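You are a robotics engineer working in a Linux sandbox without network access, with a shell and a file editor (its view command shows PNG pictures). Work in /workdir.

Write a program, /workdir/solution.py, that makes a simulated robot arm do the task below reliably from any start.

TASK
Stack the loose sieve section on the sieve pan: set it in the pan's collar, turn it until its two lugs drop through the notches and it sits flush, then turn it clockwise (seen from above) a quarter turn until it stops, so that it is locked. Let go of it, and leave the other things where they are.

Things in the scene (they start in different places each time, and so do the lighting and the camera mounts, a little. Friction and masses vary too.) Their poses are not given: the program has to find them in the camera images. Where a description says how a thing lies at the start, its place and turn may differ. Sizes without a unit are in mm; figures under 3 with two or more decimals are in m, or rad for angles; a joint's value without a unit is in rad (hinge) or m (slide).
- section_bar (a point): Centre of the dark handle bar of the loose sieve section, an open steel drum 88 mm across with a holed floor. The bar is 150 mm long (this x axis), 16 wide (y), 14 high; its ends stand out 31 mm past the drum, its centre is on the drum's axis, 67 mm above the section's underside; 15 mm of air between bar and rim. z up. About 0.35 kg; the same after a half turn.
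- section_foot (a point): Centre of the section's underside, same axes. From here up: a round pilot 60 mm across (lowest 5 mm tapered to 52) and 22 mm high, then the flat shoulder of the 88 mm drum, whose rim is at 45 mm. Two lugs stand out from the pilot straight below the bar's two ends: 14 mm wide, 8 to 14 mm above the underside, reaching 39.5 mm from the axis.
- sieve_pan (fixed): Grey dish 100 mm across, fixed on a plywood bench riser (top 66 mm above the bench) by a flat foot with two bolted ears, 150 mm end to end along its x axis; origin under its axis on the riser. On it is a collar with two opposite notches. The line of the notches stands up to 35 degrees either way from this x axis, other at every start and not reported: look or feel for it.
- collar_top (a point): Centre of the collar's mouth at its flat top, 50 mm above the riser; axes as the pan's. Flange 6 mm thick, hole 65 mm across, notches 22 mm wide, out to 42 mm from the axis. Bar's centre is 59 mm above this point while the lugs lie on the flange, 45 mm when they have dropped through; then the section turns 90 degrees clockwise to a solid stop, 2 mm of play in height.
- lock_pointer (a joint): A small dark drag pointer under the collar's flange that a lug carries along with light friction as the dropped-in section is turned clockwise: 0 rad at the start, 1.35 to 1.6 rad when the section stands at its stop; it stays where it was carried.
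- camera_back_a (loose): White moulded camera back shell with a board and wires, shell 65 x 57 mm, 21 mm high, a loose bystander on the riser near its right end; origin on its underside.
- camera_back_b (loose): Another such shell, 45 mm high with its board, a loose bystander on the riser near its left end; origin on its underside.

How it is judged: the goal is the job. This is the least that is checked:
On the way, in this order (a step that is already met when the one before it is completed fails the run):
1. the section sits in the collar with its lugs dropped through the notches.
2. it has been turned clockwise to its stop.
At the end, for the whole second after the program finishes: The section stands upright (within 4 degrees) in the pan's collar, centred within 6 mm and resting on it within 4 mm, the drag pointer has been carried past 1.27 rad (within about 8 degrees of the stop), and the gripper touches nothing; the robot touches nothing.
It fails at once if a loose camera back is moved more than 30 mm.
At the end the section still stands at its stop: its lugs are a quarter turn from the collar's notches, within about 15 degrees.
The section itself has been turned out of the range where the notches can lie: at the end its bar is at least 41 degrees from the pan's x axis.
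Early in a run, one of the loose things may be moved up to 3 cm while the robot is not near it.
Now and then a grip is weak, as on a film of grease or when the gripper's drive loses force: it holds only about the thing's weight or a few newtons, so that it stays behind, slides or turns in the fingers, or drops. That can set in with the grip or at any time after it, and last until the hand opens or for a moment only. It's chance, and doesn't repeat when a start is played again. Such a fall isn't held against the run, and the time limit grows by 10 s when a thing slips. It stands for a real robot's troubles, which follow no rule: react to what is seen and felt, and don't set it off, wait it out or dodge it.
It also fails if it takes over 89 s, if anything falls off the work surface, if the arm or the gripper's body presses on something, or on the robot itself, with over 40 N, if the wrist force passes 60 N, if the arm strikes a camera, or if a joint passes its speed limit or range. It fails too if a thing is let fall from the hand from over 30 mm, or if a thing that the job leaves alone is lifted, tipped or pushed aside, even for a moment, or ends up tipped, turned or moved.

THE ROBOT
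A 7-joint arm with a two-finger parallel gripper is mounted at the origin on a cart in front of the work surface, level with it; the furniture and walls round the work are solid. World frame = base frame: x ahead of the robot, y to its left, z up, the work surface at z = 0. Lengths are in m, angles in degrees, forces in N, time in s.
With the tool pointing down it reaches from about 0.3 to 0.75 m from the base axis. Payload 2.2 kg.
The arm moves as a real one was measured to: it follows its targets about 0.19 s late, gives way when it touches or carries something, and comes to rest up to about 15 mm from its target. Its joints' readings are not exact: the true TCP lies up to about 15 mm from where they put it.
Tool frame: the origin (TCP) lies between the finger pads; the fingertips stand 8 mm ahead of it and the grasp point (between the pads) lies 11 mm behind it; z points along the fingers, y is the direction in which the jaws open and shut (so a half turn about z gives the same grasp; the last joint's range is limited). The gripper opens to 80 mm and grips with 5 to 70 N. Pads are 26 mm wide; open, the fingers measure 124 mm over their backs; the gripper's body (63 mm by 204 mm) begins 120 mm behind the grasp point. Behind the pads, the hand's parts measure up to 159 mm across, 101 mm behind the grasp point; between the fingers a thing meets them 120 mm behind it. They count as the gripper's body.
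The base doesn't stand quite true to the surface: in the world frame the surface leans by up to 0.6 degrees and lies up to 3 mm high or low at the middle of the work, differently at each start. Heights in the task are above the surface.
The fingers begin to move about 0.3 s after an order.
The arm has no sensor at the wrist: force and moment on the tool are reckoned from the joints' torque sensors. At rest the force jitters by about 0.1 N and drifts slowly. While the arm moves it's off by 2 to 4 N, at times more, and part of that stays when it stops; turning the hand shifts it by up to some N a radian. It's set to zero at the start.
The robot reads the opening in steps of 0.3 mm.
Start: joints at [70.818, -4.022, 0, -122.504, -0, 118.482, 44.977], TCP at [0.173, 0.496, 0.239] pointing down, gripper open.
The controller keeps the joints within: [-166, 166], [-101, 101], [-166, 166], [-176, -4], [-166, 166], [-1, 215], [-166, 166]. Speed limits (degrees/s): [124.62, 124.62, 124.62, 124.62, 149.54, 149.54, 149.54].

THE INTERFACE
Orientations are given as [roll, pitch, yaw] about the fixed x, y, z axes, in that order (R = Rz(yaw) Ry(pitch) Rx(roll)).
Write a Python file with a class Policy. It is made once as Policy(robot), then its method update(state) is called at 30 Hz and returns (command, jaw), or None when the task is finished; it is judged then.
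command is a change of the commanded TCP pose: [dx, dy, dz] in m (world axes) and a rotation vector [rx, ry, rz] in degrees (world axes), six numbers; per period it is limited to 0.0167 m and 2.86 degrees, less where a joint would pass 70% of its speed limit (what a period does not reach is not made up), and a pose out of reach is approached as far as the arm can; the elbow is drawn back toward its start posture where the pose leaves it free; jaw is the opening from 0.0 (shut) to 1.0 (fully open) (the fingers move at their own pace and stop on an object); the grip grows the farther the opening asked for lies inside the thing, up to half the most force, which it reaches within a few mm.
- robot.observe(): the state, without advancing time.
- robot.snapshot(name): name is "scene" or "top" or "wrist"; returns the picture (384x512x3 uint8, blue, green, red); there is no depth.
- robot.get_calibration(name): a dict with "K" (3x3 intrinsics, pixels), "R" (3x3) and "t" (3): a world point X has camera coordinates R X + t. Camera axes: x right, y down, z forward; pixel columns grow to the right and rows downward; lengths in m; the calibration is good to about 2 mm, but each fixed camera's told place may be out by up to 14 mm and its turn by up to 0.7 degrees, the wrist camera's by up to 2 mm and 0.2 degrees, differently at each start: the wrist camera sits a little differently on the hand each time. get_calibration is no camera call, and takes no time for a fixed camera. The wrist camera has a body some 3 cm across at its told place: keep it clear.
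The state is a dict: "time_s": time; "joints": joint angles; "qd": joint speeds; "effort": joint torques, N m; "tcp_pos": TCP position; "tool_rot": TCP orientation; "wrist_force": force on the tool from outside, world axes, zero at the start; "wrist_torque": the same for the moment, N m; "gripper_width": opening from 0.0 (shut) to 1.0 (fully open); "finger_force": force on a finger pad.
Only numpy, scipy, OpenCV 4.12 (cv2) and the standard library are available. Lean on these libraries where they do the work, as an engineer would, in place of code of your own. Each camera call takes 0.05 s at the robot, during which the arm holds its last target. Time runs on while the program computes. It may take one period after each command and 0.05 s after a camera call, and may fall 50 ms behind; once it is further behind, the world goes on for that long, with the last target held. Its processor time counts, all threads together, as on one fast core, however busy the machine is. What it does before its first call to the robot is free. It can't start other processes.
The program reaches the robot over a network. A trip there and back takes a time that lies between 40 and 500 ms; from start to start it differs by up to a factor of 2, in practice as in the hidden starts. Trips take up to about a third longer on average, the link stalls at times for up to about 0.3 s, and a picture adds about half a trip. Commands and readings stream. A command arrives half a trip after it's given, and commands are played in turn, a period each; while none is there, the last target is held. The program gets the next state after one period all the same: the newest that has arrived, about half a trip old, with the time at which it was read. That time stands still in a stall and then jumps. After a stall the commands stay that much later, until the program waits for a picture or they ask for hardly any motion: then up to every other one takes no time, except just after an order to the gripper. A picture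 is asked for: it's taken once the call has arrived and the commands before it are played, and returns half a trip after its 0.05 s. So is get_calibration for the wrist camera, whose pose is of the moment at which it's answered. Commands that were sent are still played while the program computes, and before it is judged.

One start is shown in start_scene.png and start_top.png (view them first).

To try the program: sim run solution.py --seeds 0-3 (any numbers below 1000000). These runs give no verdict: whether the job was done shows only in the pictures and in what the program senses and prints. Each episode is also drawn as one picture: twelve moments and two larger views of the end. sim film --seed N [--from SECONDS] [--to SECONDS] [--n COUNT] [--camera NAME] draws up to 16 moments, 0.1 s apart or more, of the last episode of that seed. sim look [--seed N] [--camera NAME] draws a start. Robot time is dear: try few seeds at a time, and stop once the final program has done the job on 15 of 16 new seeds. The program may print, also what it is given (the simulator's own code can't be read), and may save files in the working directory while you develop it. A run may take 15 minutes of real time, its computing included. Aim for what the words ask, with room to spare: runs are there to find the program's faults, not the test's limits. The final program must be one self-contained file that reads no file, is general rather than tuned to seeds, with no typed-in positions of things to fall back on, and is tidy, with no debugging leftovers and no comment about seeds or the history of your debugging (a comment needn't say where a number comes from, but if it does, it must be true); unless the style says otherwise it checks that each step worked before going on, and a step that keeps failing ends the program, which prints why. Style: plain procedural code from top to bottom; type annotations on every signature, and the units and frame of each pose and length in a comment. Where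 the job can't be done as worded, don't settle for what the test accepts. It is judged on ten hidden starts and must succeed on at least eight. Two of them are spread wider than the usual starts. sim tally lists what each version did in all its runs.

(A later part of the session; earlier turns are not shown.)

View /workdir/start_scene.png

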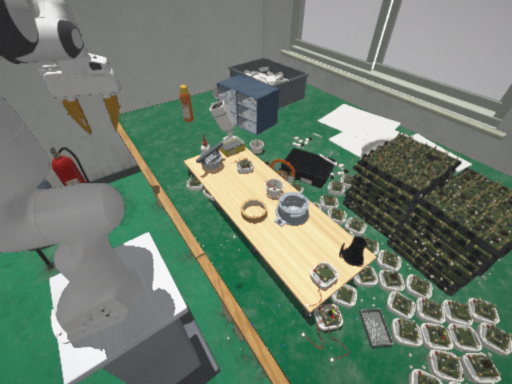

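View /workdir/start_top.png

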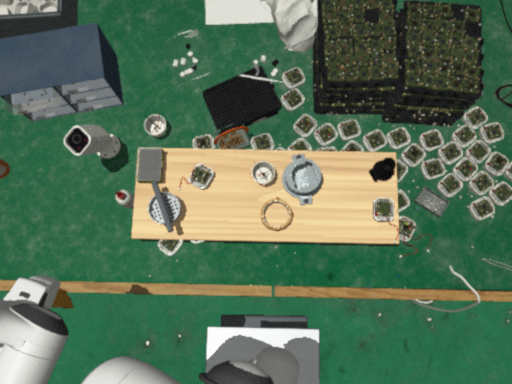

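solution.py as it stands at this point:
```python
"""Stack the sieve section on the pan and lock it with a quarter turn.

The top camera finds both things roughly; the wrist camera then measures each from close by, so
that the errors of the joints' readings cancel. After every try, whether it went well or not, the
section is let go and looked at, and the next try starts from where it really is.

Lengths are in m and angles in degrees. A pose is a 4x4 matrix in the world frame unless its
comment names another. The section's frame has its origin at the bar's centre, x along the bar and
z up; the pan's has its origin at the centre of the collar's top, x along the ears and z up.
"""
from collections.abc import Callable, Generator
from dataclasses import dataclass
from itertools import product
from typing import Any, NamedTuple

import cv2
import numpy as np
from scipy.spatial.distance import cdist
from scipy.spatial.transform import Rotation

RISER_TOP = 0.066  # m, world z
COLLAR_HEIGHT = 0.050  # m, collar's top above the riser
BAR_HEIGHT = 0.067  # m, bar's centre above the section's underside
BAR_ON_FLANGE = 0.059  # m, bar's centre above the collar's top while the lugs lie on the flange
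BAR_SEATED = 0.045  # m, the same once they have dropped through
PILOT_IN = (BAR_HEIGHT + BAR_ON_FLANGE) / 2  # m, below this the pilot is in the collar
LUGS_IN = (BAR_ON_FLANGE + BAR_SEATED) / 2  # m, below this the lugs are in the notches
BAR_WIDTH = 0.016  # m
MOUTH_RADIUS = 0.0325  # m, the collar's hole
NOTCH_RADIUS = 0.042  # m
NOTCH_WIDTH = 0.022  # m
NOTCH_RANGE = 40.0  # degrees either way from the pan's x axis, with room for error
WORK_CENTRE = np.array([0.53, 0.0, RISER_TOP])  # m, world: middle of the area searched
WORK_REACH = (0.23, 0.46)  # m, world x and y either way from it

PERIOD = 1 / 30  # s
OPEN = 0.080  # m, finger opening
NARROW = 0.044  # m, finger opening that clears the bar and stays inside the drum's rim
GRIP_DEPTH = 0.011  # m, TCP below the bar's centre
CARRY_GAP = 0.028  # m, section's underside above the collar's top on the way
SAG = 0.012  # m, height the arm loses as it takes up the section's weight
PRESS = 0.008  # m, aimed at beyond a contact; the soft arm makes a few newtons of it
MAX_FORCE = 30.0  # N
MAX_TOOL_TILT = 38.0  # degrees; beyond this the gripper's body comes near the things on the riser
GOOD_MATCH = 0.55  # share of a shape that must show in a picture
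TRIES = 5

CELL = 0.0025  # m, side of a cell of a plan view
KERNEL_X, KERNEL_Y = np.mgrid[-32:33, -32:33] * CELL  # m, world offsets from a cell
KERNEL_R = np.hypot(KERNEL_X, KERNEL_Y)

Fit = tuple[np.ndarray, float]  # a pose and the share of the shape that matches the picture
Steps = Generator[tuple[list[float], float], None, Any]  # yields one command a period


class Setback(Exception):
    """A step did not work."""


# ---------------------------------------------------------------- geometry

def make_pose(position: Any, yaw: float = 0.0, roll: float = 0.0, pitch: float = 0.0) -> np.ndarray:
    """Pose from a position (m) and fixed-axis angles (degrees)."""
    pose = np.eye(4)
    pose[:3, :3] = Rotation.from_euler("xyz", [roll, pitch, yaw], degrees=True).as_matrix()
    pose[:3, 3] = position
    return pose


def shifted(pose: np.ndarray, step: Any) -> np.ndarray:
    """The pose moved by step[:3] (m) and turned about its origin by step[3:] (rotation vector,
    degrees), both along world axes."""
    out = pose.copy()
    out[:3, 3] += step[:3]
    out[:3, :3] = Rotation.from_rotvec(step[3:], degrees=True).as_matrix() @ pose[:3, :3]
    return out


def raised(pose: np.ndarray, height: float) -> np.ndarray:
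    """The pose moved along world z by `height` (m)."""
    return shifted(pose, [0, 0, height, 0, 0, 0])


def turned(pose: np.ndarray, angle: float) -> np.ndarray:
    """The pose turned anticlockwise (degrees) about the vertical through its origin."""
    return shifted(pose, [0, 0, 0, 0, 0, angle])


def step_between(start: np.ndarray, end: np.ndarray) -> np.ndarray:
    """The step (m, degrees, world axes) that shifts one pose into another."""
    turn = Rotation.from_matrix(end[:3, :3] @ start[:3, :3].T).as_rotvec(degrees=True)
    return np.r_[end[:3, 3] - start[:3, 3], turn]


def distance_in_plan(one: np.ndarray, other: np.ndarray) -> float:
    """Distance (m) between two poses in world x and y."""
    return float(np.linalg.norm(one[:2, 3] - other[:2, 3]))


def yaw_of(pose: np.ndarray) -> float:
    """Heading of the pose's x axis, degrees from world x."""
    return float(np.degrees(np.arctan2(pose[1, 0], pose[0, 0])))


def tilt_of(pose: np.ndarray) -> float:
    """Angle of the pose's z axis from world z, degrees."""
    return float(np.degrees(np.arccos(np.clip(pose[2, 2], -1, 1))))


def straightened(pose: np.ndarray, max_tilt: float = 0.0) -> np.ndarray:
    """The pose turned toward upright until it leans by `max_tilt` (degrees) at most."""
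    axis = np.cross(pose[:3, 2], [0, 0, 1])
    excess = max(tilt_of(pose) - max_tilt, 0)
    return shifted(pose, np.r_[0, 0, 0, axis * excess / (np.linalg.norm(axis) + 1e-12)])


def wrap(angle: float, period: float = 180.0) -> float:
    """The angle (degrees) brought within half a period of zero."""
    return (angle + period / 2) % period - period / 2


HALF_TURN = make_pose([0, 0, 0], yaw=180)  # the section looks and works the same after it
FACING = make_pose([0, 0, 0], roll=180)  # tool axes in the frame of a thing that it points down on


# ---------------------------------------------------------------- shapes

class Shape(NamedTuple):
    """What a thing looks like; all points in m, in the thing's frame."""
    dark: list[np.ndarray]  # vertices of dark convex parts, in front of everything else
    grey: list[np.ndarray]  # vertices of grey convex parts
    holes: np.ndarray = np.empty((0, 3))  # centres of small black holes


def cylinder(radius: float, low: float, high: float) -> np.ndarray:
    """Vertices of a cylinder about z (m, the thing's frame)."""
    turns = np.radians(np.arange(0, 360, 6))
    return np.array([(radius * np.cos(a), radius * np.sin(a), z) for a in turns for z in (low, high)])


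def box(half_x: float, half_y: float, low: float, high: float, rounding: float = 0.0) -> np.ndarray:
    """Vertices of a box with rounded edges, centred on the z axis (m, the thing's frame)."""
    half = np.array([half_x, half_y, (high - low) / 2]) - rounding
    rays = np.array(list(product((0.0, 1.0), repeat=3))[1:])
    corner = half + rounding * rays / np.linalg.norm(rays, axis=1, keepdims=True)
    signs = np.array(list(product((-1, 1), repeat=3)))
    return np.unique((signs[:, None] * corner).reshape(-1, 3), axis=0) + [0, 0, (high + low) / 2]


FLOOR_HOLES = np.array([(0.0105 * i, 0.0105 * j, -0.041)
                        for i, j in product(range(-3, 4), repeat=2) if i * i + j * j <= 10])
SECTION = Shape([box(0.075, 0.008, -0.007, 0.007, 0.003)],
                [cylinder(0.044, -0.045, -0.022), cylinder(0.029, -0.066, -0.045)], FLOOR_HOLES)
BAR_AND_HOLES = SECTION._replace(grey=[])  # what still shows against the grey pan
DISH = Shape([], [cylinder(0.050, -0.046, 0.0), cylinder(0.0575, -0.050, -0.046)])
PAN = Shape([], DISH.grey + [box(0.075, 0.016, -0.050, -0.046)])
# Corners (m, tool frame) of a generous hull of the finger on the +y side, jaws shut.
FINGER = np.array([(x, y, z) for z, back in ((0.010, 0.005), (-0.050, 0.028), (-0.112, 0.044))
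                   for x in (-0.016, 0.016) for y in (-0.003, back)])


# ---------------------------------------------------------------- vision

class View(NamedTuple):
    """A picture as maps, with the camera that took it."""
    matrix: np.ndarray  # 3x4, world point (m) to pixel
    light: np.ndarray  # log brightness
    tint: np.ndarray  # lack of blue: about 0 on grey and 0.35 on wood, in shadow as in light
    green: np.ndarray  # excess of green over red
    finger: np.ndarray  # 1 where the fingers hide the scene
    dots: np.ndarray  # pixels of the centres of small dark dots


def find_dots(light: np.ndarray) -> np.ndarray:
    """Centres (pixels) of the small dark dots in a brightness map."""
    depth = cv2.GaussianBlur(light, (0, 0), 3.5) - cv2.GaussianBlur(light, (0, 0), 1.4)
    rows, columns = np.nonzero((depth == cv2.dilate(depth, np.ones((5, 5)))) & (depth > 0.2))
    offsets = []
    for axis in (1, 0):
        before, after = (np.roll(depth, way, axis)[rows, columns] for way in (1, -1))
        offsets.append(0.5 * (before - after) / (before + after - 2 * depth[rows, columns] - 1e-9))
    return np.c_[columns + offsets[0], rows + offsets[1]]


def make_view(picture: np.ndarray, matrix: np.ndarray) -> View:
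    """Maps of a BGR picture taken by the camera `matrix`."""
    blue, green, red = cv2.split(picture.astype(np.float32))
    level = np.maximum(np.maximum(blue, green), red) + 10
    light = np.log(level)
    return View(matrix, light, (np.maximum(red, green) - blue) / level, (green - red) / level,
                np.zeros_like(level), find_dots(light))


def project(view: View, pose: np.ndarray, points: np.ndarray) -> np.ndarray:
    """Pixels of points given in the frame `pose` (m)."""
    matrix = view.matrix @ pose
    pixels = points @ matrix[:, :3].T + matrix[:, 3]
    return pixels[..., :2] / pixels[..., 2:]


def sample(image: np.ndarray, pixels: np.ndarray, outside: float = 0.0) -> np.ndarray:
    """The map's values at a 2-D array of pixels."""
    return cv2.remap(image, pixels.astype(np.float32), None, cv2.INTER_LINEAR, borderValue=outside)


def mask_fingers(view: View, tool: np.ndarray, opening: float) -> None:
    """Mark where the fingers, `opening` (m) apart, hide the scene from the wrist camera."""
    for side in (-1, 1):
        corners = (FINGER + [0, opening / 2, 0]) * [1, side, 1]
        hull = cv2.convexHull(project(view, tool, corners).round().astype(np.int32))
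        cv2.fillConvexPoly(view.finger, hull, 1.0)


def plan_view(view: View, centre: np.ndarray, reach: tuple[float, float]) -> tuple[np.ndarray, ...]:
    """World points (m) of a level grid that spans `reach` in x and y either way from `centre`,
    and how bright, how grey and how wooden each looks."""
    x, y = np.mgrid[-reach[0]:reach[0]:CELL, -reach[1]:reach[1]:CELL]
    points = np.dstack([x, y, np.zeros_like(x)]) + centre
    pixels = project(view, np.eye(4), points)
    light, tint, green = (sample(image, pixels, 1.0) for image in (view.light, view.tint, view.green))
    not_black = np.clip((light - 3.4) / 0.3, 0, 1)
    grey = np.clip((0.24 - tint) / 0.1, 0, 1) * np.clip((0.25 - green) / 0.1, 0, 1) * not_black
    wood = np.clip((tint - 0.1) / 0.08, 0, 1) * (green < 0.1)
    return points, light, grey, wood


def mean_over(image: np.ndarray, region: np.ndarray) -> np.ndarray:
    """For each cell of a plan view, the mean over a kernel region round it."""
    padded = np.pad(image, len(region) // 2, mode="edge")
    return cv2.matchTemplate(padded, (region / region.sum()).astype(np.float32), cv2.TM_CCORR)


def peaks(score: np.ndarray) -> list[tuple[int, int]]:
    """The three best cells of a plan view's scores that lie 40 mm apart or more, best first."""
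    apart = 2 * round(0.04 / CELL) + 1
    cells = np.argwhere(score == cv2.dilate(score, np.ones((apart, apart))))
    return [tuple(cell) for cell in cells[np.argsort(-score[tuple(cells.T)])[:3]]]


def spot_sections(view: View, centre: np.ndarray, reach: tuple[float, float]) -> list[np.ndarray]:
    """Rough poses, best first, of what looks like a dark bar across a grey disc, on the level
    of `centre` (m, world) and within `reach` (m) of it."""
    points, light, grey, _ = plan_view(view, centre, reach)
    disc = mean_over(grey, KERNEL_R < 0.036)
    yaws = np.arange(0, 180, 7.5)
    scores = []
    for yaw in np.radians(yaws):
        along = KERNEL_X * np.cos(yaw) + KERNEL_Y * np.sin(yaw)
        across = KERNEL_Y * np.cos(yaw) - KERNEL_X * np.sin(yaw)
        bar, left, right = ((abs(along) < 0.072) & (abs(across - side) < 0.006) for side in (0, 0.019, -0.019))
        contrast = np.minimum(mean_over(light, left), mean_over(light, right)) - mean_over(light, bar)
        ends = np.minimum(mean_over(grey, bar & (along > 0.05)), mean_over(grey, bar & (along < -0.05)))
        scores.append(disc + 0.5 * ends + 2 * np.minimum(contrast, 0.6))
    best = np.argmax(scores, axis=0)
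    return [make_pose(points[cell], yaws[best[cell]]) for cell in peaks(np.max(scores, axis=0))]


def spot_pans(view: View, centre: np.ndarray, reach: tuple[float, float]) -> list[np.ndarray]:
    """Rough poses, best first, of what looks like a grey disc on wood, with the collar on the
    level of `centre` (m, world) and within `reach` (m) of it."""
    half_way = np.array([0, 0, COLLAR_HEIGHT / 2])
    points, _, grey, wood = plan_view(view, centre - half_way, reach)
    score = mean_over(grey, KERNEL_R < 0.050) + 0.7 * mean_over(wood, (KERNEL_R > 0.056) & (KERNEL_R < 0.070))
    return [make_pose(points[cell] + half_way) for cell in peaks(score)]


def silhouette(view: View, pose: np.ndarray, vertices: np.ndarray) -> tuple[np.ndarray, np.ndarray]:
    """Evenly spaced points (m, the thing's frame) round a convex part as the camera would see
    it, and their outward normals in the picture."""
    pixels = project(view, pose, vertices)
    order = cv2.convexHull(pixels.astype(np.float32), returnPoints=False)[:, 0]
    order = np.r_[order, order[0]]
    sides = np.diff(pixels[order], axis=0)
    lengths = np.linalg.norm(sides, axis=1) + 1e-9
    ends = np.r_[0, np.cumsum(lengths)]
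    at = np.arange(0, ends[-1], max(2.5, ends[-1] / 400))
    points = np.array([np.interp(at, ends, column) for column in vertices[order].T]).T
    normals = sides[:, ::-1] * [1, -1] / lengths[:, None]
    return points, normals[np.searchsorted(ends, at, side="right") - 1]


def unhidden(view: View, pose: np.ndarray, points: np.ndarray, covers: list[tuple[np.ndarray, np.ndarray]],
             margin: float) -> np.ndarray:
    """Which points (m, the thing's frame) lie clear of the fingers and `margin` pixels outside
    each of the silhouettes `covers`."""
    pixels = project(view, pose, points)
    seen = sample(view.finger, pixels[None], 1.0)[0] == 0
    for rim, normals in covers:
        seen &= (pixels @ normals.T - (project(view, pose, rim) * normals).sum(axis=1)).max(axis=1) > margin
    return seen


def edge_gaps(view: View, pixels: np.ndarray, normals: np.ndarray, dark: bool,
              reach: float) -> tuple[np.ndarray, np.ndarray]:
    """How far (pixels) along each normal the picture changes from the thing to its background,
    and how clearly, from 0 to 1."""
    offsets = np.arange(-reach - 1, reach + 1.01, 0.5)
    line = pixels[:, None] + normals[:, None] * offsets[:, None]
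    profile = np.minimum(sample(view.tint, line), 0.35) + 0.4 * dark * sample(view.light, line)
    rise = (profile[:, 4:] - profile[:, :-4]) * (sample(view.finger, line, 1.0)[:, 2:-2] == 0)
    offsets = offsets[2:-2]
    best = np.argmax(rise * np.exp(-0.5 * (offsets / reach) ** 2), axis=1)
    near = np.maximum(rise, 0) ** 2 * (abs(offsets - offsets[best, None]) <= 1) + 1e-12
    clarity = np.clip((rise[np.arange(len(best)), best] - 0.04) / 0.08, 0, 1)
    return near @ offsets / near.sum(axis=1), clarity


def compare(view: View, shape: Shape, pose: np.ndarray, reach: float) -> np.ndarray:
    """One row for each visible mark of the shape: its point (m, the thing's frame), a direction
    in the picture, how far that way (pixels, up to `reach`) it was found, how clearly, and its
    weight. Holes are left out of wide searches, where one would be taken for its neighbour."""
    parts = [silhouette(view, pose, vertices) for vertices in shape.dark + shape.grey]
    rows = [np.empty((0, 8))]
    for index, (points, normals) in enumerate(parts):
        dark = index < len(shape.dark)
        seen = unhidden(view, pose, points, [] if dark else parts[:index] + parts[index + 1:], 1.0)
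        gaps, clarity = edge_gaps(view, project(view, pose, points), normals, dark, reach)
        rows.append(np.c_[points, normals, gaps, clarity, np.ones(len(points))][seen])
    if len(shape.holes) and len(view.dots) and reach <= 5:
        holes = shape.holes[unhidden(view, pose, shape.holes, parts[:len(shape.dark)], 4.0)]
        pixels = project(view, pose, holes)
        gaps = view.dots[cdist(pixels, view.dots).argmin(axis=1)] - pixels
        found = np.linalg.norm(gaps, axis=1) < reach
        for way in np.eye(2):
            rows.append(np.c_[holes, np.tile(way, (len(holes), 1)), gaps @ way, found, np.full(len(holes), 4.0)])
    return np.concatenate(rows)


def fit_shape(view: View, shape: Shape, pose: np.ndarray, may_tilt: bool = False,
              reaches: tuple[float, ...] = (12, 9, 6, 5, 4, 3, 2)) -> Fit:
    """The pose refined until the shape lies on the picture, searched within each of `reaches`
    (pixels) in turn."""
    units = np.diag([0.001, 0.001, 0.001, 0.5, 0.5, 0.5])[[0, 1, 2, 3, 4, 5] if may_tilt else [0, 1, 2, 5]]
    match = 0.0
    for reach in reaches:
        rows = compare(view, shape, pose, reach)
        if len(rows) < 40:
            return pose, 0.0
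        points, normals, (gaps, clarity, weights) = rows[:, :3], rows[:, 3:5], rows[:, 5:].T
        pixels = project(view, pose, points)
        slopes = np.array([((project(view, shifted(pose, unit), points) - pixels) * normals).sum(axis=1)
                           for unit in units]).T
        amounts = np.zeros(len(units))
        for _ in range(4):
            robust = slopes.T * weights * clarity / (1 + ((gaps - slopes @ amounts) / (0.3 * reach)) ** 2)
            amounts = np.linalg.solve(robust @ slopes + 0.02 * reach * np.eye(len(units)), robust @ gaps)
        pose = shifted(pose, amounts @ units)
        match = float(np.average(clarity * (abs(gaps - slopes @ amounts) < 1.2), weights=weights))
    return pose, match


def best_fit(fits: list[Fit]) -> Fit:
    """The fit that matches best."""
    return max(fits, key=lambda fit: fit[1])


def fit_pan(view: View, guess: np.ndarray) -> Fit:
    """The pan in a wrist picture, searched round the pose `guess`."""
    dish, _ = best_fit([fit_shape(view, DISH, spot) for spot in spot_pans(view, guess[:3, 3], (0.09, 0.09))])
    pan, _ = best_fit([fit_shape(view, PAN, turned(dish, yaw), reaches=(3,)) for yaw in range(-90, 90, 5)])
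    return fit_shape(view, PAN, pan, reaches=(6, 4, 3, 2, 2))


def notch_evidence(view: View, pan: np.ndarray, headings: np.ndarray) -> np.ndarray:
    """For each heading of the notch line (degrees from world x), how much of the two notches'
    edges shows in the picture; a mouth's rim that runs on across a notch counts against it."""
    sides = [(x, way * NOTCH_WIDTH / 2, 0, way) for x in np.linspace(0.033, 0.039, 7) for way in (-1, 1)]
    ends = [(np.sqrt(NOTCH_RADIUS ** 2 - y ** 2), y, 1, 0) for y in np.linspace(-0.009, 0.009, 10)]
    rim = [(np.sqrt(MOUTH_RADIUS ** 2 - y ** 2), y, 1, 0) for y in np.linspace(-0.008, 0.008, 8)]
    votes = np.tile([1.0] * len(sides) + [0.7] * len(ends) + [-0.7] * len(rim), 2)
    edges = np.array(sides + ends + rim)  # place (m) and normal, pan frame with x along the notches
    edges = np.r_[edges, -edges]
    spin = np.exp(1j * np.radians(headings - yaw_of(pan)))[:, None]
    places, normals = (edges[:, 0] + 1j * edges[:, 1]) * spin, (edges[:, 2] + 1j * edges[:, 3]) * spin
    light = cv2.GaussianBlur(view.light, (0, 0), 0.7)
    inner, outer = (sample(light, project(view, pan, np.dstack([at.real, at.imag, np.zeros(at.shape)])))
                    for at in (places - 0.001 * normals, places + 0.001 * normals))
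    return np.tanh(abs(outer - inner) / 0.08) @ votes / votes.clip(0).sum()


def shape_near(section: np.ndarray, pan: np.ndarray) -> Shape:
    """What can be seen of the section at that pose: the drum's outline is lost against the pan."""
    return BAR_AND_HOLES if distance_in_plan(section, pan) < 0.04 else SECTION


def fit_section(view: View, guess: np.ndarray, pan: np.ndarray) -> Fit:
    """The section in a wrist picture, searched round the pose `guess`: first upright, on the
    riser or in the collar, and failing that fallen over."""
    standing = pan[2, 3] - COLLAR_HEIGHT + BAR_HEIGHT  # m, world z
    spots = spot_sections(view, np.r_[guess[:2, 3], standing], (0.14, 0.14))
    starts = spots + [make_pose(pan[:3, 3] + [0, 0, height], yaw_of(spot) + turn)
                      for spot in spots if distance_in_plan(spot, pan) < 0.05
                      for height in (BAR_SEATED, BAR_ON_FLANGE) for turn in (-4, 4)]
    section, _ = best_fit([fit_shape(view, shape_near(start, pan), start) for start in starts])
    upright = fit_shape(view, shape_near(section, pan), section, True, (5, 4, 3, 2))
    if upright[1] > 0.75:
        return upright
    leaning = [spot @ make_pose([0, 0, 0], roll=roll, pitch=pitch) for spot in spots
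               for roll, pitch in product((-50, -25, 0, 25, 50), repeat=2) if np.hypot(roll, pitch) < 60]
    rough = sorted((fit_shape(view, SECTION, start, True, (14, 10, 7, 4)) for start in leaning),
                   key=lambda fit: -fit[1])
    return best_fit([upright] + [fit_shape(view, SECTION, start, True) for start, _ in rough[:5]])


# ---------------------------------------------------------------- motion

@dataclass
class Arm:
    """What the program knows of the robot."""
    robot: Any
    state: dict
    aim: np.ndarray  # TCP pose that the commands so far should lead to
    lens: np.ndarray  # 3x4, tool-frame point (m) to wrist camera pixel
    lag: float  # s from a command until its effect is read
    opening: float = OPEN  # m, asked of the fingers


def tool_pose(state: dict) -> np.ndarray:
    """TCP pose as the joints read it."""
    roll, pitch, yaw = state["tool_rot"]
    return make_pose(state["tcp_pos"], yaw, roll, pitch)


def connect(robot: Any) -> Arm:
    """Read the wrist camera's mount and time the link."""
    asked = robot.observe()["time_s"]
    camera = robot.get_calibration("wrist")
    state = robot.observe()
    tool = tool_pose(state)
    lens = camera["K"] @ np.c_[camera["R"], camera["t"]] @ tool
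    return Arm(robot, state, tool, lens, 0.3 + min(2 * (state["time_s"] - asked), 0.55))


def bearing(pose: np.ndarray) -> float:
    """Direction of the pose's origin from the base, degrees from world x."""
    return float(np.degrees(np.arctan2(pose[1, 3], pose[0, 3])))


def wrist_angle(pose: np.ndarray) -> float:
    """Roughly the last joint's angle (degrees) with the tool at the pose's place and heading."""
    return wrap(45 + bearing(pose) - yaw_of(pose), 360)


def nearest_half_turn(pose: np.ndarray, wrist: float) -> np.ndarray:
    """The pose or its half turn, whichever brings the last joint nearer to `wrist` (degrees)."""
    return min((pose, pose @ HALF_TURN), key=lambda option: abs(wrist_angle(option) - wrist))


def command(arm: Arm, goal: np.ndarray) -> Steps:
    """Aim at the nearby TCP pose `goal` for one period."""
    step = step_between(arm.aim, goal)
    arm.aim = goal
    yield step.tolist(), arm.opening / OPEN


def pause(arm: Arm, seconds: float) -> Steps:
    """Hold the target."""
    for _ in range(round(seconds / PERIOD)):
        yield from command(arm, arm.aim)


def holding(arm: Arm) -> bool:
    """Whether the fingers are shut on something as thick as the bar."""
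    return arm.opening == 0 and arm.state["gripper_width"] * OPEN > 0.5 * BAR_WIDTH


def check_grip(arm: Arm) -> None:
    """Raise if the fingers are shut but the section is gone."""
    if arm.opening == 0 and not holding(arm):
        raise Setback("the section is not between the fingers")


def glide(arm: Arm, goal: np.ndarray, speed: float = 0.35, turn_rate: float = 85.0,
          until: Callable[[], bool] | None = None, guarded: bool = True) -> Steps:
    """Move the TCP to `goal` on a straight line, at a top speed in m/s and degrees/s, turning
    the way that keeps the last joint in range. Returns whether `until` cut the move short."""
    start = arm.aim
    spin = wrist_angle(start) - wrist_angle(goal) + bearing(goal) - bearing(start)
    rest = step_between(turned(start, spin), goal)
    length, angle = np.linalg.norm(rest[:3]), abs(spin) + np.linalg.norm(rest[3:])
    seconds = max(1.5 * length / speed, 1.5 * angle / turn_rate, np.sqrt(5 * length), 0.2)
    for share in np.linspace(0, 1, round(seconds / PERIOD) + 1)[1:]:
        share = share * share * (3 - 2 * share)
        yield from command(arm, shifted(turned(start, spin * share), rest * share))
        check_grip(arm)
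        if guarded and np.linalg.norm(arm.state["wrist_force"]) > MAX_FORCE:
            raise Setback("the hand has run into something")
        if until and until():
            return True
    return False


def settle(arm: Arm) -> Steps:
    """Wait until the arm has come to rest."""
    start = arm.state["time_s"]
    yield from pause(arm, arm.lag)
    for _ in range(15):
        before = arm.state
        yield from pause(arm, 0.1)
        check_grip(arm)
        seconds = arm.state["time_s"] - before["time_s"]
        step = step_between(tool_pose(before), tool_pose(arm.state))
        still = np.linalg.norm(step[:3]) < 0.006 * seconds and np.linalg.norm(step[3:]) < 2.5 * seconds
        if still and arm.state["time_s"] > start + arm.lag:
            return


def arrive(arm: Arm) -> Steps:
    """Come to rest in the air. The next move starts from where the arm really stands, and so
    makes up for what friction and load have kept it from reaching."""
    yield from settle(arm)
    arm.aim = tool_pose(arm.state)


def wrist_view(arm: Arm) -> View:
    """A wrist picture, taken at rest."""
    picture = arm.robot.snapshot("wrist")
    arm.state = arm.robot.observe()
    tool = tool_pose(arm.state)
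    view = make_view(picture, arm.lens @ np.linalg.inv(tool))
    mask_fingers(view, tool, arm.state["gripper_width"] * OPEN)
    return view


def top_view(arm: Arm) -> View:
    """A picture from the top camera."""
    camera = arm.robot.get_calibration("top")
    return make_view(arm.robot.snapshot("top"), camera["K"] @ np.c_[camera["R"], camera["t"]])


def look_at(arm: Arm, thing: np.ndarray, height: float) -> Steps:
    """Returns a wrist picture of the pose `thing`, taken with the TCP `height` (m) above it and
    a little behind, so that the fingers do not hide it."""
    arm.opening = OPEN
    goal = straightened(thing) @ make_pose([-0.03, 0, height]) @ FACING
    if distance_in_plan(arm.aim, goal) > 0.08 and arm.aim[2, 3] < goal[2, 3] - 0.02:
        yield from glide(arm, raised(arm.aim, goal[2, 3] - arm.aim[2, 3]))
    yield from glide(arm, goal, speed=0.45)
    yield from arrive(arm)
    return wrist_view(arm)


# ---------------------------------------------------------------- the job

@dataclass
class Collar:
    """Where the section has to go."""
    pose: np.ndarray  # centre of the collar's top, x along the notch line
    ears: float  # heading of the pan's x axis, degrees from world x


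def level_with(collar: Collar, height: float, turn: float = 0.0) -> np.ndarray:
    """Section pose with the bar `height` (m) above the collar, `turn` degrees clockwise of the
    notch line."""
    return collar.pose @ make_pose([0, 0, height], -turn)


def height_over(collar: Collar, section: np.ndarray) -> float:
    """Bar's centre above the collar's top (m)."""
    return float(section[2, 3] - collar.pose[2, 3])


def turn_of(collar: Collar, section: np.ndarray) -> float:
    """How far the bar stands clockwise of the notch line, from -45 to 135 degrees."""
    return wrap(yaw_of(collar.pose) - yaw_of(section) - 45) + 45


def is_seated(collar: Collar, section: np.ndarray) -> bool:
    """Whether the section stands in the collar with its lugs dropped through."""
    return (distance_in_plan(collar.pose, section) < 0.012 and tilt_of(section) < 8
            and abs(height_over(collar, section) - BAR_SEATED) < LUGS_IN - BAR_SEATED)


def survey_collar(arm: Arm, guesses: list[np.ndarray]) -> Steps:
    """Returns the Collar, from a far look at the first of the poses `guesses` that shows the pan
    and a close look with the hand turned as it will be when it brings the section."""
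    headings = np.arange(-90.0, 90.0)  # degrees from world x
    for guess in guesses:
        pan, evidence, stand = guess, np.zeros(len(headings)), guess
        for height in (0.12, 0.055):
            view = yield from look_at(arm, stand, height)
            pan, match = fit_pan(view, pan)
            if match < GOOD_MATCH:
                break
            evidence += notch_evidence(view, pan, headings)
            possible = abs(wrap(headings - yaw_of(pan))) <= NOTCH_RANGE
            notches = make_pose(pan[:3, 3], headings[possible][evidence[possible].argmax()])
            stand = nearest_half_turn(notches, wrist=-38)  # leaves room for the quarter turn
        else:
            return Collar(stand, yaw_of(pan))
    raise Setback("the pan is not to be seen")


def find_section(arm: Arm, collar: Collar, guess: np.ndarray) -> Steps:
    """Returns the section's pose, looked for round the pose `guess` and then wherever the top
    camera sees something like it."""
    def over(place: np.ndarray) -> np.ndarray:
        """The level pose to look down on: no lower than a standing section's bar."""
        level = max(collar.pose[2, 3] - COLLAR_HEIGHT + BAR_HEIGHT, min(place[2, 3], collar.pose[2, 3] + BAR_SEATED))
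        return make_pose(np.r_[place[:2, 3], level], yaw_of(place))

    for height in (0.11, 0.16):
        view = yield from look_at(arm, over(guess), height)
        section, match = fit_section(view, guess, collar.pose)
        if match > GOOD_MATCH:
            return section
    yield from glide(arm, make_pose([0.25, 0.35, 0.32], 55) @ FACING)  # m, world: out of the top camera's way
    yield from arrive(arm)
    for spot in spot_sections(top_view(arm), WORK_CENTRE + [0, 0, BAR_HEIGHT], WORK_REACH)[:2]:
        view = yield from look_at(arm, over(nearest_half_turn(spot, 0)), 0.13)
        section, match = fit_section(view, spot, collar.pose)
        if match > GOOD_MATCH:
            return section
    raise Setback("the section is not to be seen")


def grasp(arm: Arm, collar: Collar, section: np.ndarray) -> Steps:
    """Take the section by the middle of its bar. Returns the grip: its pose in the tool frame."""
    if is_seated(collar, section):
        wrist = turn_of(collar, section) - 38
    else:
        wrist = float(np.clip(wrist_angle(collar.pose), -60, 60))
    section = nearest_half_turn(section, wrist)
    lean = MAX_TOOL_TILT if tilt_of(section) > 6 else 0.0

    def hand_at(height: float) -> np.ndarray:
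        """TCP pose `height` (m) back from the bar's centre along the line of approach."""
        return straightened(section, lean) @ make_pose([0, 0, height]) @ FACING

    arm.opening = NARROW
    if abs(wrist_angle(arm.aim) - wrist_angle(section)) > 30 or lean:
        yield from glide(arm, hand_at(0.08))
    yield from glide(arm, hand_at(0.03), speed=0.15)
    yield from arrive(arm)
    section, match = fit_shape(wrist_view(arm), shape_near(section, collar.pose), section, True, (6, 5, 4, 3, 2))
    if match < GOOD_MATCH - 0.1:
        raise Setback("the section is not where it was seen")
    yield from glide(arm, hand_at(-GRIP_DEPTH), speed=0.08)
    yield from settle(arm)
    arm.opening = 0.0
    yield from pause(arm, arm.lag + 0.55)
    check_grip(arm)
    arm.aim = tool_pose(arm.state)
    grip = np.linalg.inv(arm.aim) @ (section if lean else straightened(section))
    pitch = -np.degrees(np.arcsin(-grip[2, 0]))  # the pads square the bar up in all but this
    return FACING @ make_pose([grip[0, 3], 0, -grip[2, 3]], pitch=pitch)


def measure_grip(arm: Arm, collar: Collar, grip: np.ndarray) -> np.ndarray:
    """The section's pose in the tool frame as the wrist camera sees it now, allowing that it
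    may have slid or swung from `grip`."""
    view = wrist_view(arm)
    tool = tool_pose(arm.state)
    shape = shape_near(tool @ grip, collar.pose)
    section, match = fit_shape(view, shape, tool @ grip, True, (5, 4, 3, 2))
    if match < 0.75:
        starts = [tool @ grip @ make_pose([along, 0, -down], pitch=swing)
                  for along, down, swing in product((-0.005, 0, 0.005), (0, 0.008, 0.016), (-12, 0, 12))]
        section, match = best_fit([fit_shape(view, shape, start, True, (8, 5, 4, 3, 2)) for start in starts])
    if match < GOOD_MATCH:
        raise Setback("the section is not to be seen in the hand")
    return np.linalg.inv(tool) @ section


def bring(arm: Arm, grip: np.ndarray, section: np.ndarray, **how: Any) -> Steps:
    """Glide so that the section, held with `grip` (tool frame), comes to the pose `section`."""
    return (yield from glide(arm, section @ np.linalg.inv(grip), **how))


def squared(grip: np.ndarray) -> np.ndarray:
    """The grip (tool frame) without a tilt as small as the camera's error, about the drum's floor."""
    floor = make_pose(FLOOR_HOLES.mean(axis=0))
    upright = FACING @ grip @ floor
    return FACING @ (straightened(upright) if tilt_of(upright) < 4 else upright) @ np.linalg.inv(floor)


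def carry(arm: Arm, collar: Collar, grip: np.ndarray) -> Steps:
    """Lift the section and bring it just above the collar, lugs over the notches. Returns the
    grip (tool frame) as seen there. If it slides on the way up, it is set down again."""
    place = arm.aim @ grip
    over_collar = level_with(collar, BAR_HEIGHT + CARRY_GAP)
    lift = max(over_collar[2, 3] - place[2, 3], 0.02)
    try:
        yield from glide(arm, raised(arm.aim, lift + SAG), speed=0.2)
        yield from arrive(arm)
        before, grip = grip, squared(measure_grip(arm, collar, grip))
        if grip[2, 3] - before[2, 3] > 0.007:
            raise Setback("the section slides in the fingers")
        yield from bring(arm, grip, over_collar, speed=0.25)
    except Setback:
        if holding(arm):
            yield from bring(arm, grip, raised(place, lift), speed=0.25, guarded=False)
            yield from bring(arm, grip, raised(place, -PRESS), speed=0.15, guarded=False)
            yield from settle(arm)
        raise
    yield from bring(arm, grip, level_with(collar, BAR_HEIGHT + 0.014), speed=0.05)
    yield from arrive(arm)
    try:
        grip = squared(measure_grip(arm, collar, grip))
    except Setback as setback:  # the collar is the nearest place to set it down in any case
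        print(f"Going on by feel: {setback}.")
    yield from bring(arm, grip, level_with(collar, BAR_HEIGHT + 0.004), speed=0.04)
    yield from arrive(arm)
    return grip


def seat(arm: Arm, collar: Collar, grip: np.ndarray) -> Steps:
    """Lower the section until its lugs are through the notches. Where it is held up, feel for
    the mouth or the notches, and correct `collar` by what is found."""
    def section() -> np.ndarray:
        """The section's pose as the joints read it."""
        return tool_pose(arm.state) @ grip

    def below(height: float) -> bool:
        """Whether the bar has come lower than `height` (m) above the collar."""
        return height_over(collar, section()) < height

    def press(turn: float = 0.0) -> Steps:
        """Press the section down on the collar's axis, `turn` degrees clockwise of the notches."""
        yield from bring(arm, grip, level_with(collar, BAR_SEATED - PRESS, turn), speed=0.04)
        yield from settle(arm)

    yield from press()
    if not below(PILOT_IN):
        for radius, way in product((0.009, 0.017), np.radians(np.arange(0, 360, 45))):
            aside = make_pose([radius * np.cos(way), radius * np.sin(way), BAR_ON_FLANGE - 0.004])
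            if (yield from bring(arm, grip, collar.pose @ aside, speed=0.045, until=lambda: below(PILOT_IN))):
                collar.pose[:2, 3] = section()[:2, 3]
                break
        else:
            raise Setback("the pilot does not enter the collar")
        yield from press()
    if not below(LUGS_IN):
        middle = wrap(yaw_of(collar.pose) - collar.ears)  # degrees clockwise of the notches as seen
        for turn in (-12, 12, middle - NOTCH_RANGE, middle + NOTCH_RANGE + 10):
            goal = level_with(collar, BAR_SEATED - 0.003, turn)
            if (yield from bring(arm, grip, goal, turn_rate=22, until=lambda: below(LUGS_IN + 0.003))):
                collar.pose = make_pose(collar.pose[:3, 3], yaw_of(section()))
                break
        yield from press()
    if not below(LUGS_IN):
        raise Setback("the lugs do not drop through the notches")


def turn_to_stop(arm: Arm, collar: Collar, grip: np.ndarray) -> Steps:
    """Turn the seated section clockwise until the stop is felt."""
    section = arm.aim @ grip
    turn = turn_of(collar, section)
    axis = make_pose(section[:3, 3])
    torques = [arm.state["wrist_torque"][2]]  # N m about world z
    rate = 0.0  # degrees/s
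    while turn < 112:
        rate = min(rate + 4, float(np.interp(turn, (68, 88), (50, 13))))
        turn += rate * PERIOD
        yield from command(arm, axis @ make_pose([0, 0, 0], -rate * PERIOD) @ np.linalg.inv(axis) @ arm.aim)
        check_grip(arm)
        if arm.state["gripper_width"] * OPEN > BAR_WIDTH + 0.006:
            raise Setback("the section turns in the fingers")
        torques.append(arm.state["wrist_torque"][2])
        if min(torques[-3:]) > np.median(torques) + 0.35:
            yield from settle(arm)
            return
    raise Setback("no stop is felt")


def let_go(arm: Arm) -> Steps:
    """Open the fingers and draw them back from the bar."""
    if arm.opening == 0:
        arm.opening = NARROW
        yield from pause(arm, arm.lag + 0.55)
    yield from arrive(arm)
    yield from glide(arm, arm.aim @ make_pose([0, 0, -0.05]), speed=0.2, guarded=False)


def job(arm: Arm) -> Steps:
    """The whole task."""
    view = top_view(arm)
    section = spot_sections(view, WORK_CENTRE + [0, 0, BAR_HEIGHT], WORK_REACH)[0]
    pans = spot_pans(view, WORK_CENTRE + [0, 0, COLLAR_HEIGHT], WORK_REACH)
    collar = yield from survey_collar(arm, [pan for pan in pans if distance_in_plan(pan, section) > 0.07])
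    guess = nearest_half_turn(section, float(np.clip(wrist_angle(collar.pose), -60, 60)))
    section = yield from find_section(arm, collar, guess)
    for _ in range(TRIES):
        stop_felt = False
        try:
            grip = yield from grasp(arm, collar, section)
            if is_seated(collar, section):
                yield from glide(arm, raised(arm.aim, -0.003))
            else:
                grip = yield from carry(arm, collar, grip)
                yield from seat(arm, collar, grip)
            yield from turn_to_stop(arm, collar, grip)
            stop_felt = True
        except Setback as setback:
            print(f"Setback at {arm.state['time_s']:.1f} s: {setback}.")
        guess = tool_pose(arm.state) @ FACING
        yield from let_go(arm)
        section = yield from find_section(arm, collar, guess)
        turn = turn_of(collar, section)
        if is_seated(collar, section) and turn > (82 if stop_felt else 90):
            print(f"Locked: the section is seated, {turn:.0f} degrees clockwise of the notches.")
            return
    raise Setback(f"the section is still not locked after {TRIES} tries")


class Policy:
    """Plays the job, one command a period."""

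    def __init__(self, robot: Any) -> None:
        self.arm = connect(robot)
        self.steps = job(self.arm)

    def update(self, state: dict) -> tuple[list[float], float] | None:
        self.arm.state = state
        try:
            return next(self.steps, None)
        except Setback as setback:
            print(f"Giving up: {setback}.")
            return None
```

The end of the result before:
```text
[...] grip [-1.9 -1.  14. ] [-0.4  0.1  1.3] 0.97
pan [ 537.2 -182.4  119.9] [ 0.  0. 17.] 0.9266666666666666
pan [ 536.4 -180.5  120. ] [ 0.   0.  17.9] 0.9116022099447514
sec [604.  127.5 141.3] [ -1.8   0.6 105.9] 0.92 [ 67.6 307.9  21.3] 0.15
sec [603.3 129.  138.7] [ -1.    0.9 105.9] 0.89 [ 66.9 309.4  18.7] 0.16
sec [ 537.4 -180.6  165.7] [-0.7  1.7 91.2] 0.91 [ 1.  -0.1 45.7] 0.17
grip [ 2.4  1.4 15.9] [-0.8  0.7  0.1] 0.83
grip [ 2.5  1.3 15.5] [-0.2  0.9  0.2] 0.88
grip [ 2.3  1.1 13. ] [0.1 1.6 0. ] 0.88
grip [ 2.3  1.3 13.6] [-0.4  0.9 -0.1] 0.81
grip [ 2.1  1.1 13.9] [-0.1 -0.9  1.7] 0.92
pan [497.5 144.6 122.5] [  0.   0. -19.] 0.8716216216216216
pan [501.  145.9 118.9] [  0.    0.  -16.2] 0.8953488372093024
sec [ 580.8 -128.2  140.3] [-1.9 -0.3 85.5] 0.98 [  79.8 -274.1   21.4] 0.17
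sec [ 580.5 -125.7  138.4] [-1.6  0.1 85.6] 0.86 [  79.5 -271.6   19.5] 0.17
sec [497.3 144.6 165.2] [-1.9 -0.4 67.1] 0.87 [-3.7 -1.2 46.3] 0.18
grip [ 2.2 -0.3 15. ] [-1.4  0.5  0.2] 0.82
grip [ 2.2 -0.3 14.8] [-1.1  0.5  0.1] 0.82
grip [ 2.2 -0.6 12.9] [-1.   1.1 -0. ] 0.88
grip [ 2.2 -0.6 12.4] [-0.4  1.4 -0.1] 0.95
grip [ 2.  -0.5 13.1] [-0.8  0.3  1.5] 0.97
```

```bash
cd /workdir; sed -i 's/pitch = -np.degrees(np.arcsin(-grip\[2, 0\]))/pitch = np.degrees(np.arcsin(grip[2, 0]))/' solution.py; cat solution.py dev/wrap.py > dev/logged.py; time sim run dev/logged.py --seeds 3-6
```

```text
seed 3: ran (31.85 s, 0.84 s of it while the program computed)
  peaks (forces smoothed over 0.04 s; joint_speed as a share of its limit): {'wrist_N': 9.89, 'joint_speed': 0.34}
  printed:
    0.1 lag 0.57
    4.5 pan [ 574.4 -132.   120.1] [0.  0.  0.8] 0.91
    6.2 pan [ 573.6 -129.5  120.2] [0.  0.  3.3] 0.89
    6.2 collar [ 573.6 -129.5  120.2] [ 0.  0. -3.]
    9.5 sec [470.2 154.6 140.9] [-2.3 -1.8 77.1] 0.97 rel [-103.4  284.1   20.6]
    14.2 grasp [-1.4  0.   8.4] [-0.   0.2 -0. ] w 13.79 35.0
    16.1 grip [-0.1  0.2  8.4] [-1.9 -0.8  0. ]
    19.5 grip [-0.2 -0.2  6.3] [-1.8  0.1  0.2]
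    20.6 hover [ 0.9 -0.7 72.8] [-0.1  0.4  0. ]
    22.6 seat [ 0.7  0.  45.5] [ 0.3  0.2 -0.1]
    26.2 stop [-2.9  4.9 46.4] [ -0.5  -0.7 -96.4] Mz 0.6 q7 132.12
    30.2 sec [ 572.1 -127.6  165. ] [-1.8  1.2 84.7] 0.99 rel [-1.5  2.  44.7]
    Locked: the section is seated, 92 degrees clockwise of the notches.
    data/r_418472772.pkl
seed 4: ran (33.7 s, 0.89 s of it while the program computed)
  peaks (forces smoothed over 0.04 s; joint_speed as a share of its limit): {'wrist_N': 7.47, 'joint_speed': 0.58}
  printed:
    0.1 lag 0.48
    3.6 pan [565.5  77.7 122.8] [  0.    0.  -19.3] 0.91
    7.5 pan [565.7  79.2 119.5] [  0.    0.  -19.1] 0.9
    7.5 collar [565.7  79.2 119.5] [  0.   0. 157.]
    11.5 sec [ 570.6 -268.1  144.9] [-2.7 -1.6 28.8] 0.93 rel [   5.  -347.3   25.4]
    16.1 grasp [-3.8  0.  10.1] [-0.   0.2 -0. ] w 13.79 34.99
    17.7 grip [-2.9  0.1 10. ] [-2.6  0.4 -0.2]
    21.4 grip [-2.9 -0.2  8. ] [-1.9  0.8 -0. ]
    22.5 hover [ 0.4  0.3 71. ] [-0.  -0.  -0.1]
    24.3 seat [-0.1 -1.1 47.2] [0.  0.3 0.2]
    28.4 stop [ 5.2  0.1 47.4] [  0.1   1.4 -99.5] Mz 0.84 q7 -2.98
    32.2 sec [565.6  75.3 166.1] [-1.7  0.7 69. ] 0.89 rel [-0.  -3.9 46.6]
    Locked: the section is seated, 88 degrees clockwise of the notches.
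    data/r_423946732.pkl
seed 5: ran (37.71 s, 1.09 s of it while the program computed)
  peaks (forces smoothed over 0.04 s; joint_speed as a share of its limit): {'wrist_N': 10.34, 'joint_speed': 0.35}
  printed:
    0.1 lag 0.45
    3.9 pan [ 503.2 -118.5  116.8] [  0.    0.  -11.2] 0.91
    5.5 pan [ 502.1 -115.9  117.8] [ 0.   0.  -8.6] 0.91
    5.5 collar [ 502.1 -115.9  117.8] [  0.   0. -15.]
    8.5 sec [490.6 155.4 141.8] [-1.8  0.1 60.1] 0.91 rel [-11.5 271.3  24. ]
    12.6 grasp [-2.2  0.   9.3] [-0.   0.3 -0. ] w 13.5 35.0
    14.2 grip [-1.2 -0.6  9.5] [-1.6 -0.8 -0. ]
    17.1 grip [-1.1 -0.7  9.1] [-1.4 -0.9  0. ]
    18.1 hover [-0.5  1.9 70.8] [ 0.5  0.  -0.2]
    19.9 seat [ 1.3  0.  46.4] [ 0.   0.3 -0.1]
    21.0 stop [ 1.2  0.5 46.4] [ -0.2   0.2 -11.8] Mz -0.72 q7 59.24
    24.5 sec [ 503.4 -118.6  163.2] [  0.3   1.4 153.3] 1.0 rel [ 1.3 -2.7 45.4]
    28.4 grasp [-2.  0.  8.] [-0.   0.1 -0. ] w 13.5 34.96
    32.7 stop [-4.5  0.7 45.4] [  -1.1   -0.4 -104.3] Mz -0.36 q7 151.42
    36.2 sec [ 497.9 -114.6  162.4] [-1.3  0.5 71.1] 0.99 rel [-4.2  1.3 44.7]
    Locked: the section is seated, 94 degrees clockwise of the notches.
    data/r_433458402.pkl
seed 6: ran (42.72 s, 0.84 s of it while the program computed)
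  peaks (forces smoothed over 0.04 s; joint_speed as a share of its limit): {'wrist_N': 8.16, 'joint_speed': 0.58}
  printed:
    0.1 lag 0.55
    3.9 pan [573.2  83.3 126.1] [ 0.   0.  -5.2] 0.88
    7.4 pan [574.6  84.7 122.3] [ 0.   0.  -4.6] 0.93
    7.4 collar [574.6  84.7 122.3] [  0.   0. 139.]
    11.3 sec [ 553.  -271.4  146.1] [-2.1 -1.6 29.4] 0.98 rel [ -21.7 -356.1   23.8]
    16.0 grasp [-4.8  0.   9.8] [-0.   0.5 -0. ] w 13.79 34.99
    18.0 grip [-3.9 -0.4  9. ] [-2.   0.6 -0.4]
    21.6 grip [-3.7 -0.7  8.3] [-1.7  1.  -0.3]
    22.7 hover [ 0.2  0.1 71. ] [-0. -0. -0.]
    24.6 seat [ 0.  -1.  47.4] [0.  0.4 0.2]
    26.0 stop [-0.6 -0.6 47.5] [ -0.1   0.8 -19.9] Mz -0.25 q7 -64.61
    29.8 sec [576.8  81.3 168. ] [ -0.7   1.7 119.1] 0.9 rel [ 2.1 -3.4 45.7]
    34.2 grasp [0.4 0.  9.5] [-0.  0. -0.] w 13.5 35.0
    37.3 stop [ 3.9  0.7 46.7] [ -0.2   0.1 -90.7] Mz 0.33 q7 5.08
    41.2 sec [574.4  83.5 169.1] [-1.5 -0.1 49.2] 0.9 rel [-0.2 -1.2 46.8]
    Locked: the section is seated, 90 degrees clockwise of the notches.
    data/r_437058962.pkl
seed 3 drawn, picture: /workdir/pics/film_11_3.png
seed 4 drawn, picture: /workdir/pics/film_11_4.png
seed 5 drawn, picture: /workdir/pics/film_11_5.png
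seed 6 drawn, picture: /workdir/pics/film_11_6.png
4 run

real	2m55.368s
user	0m0.036s
sys	0m0.016s
```

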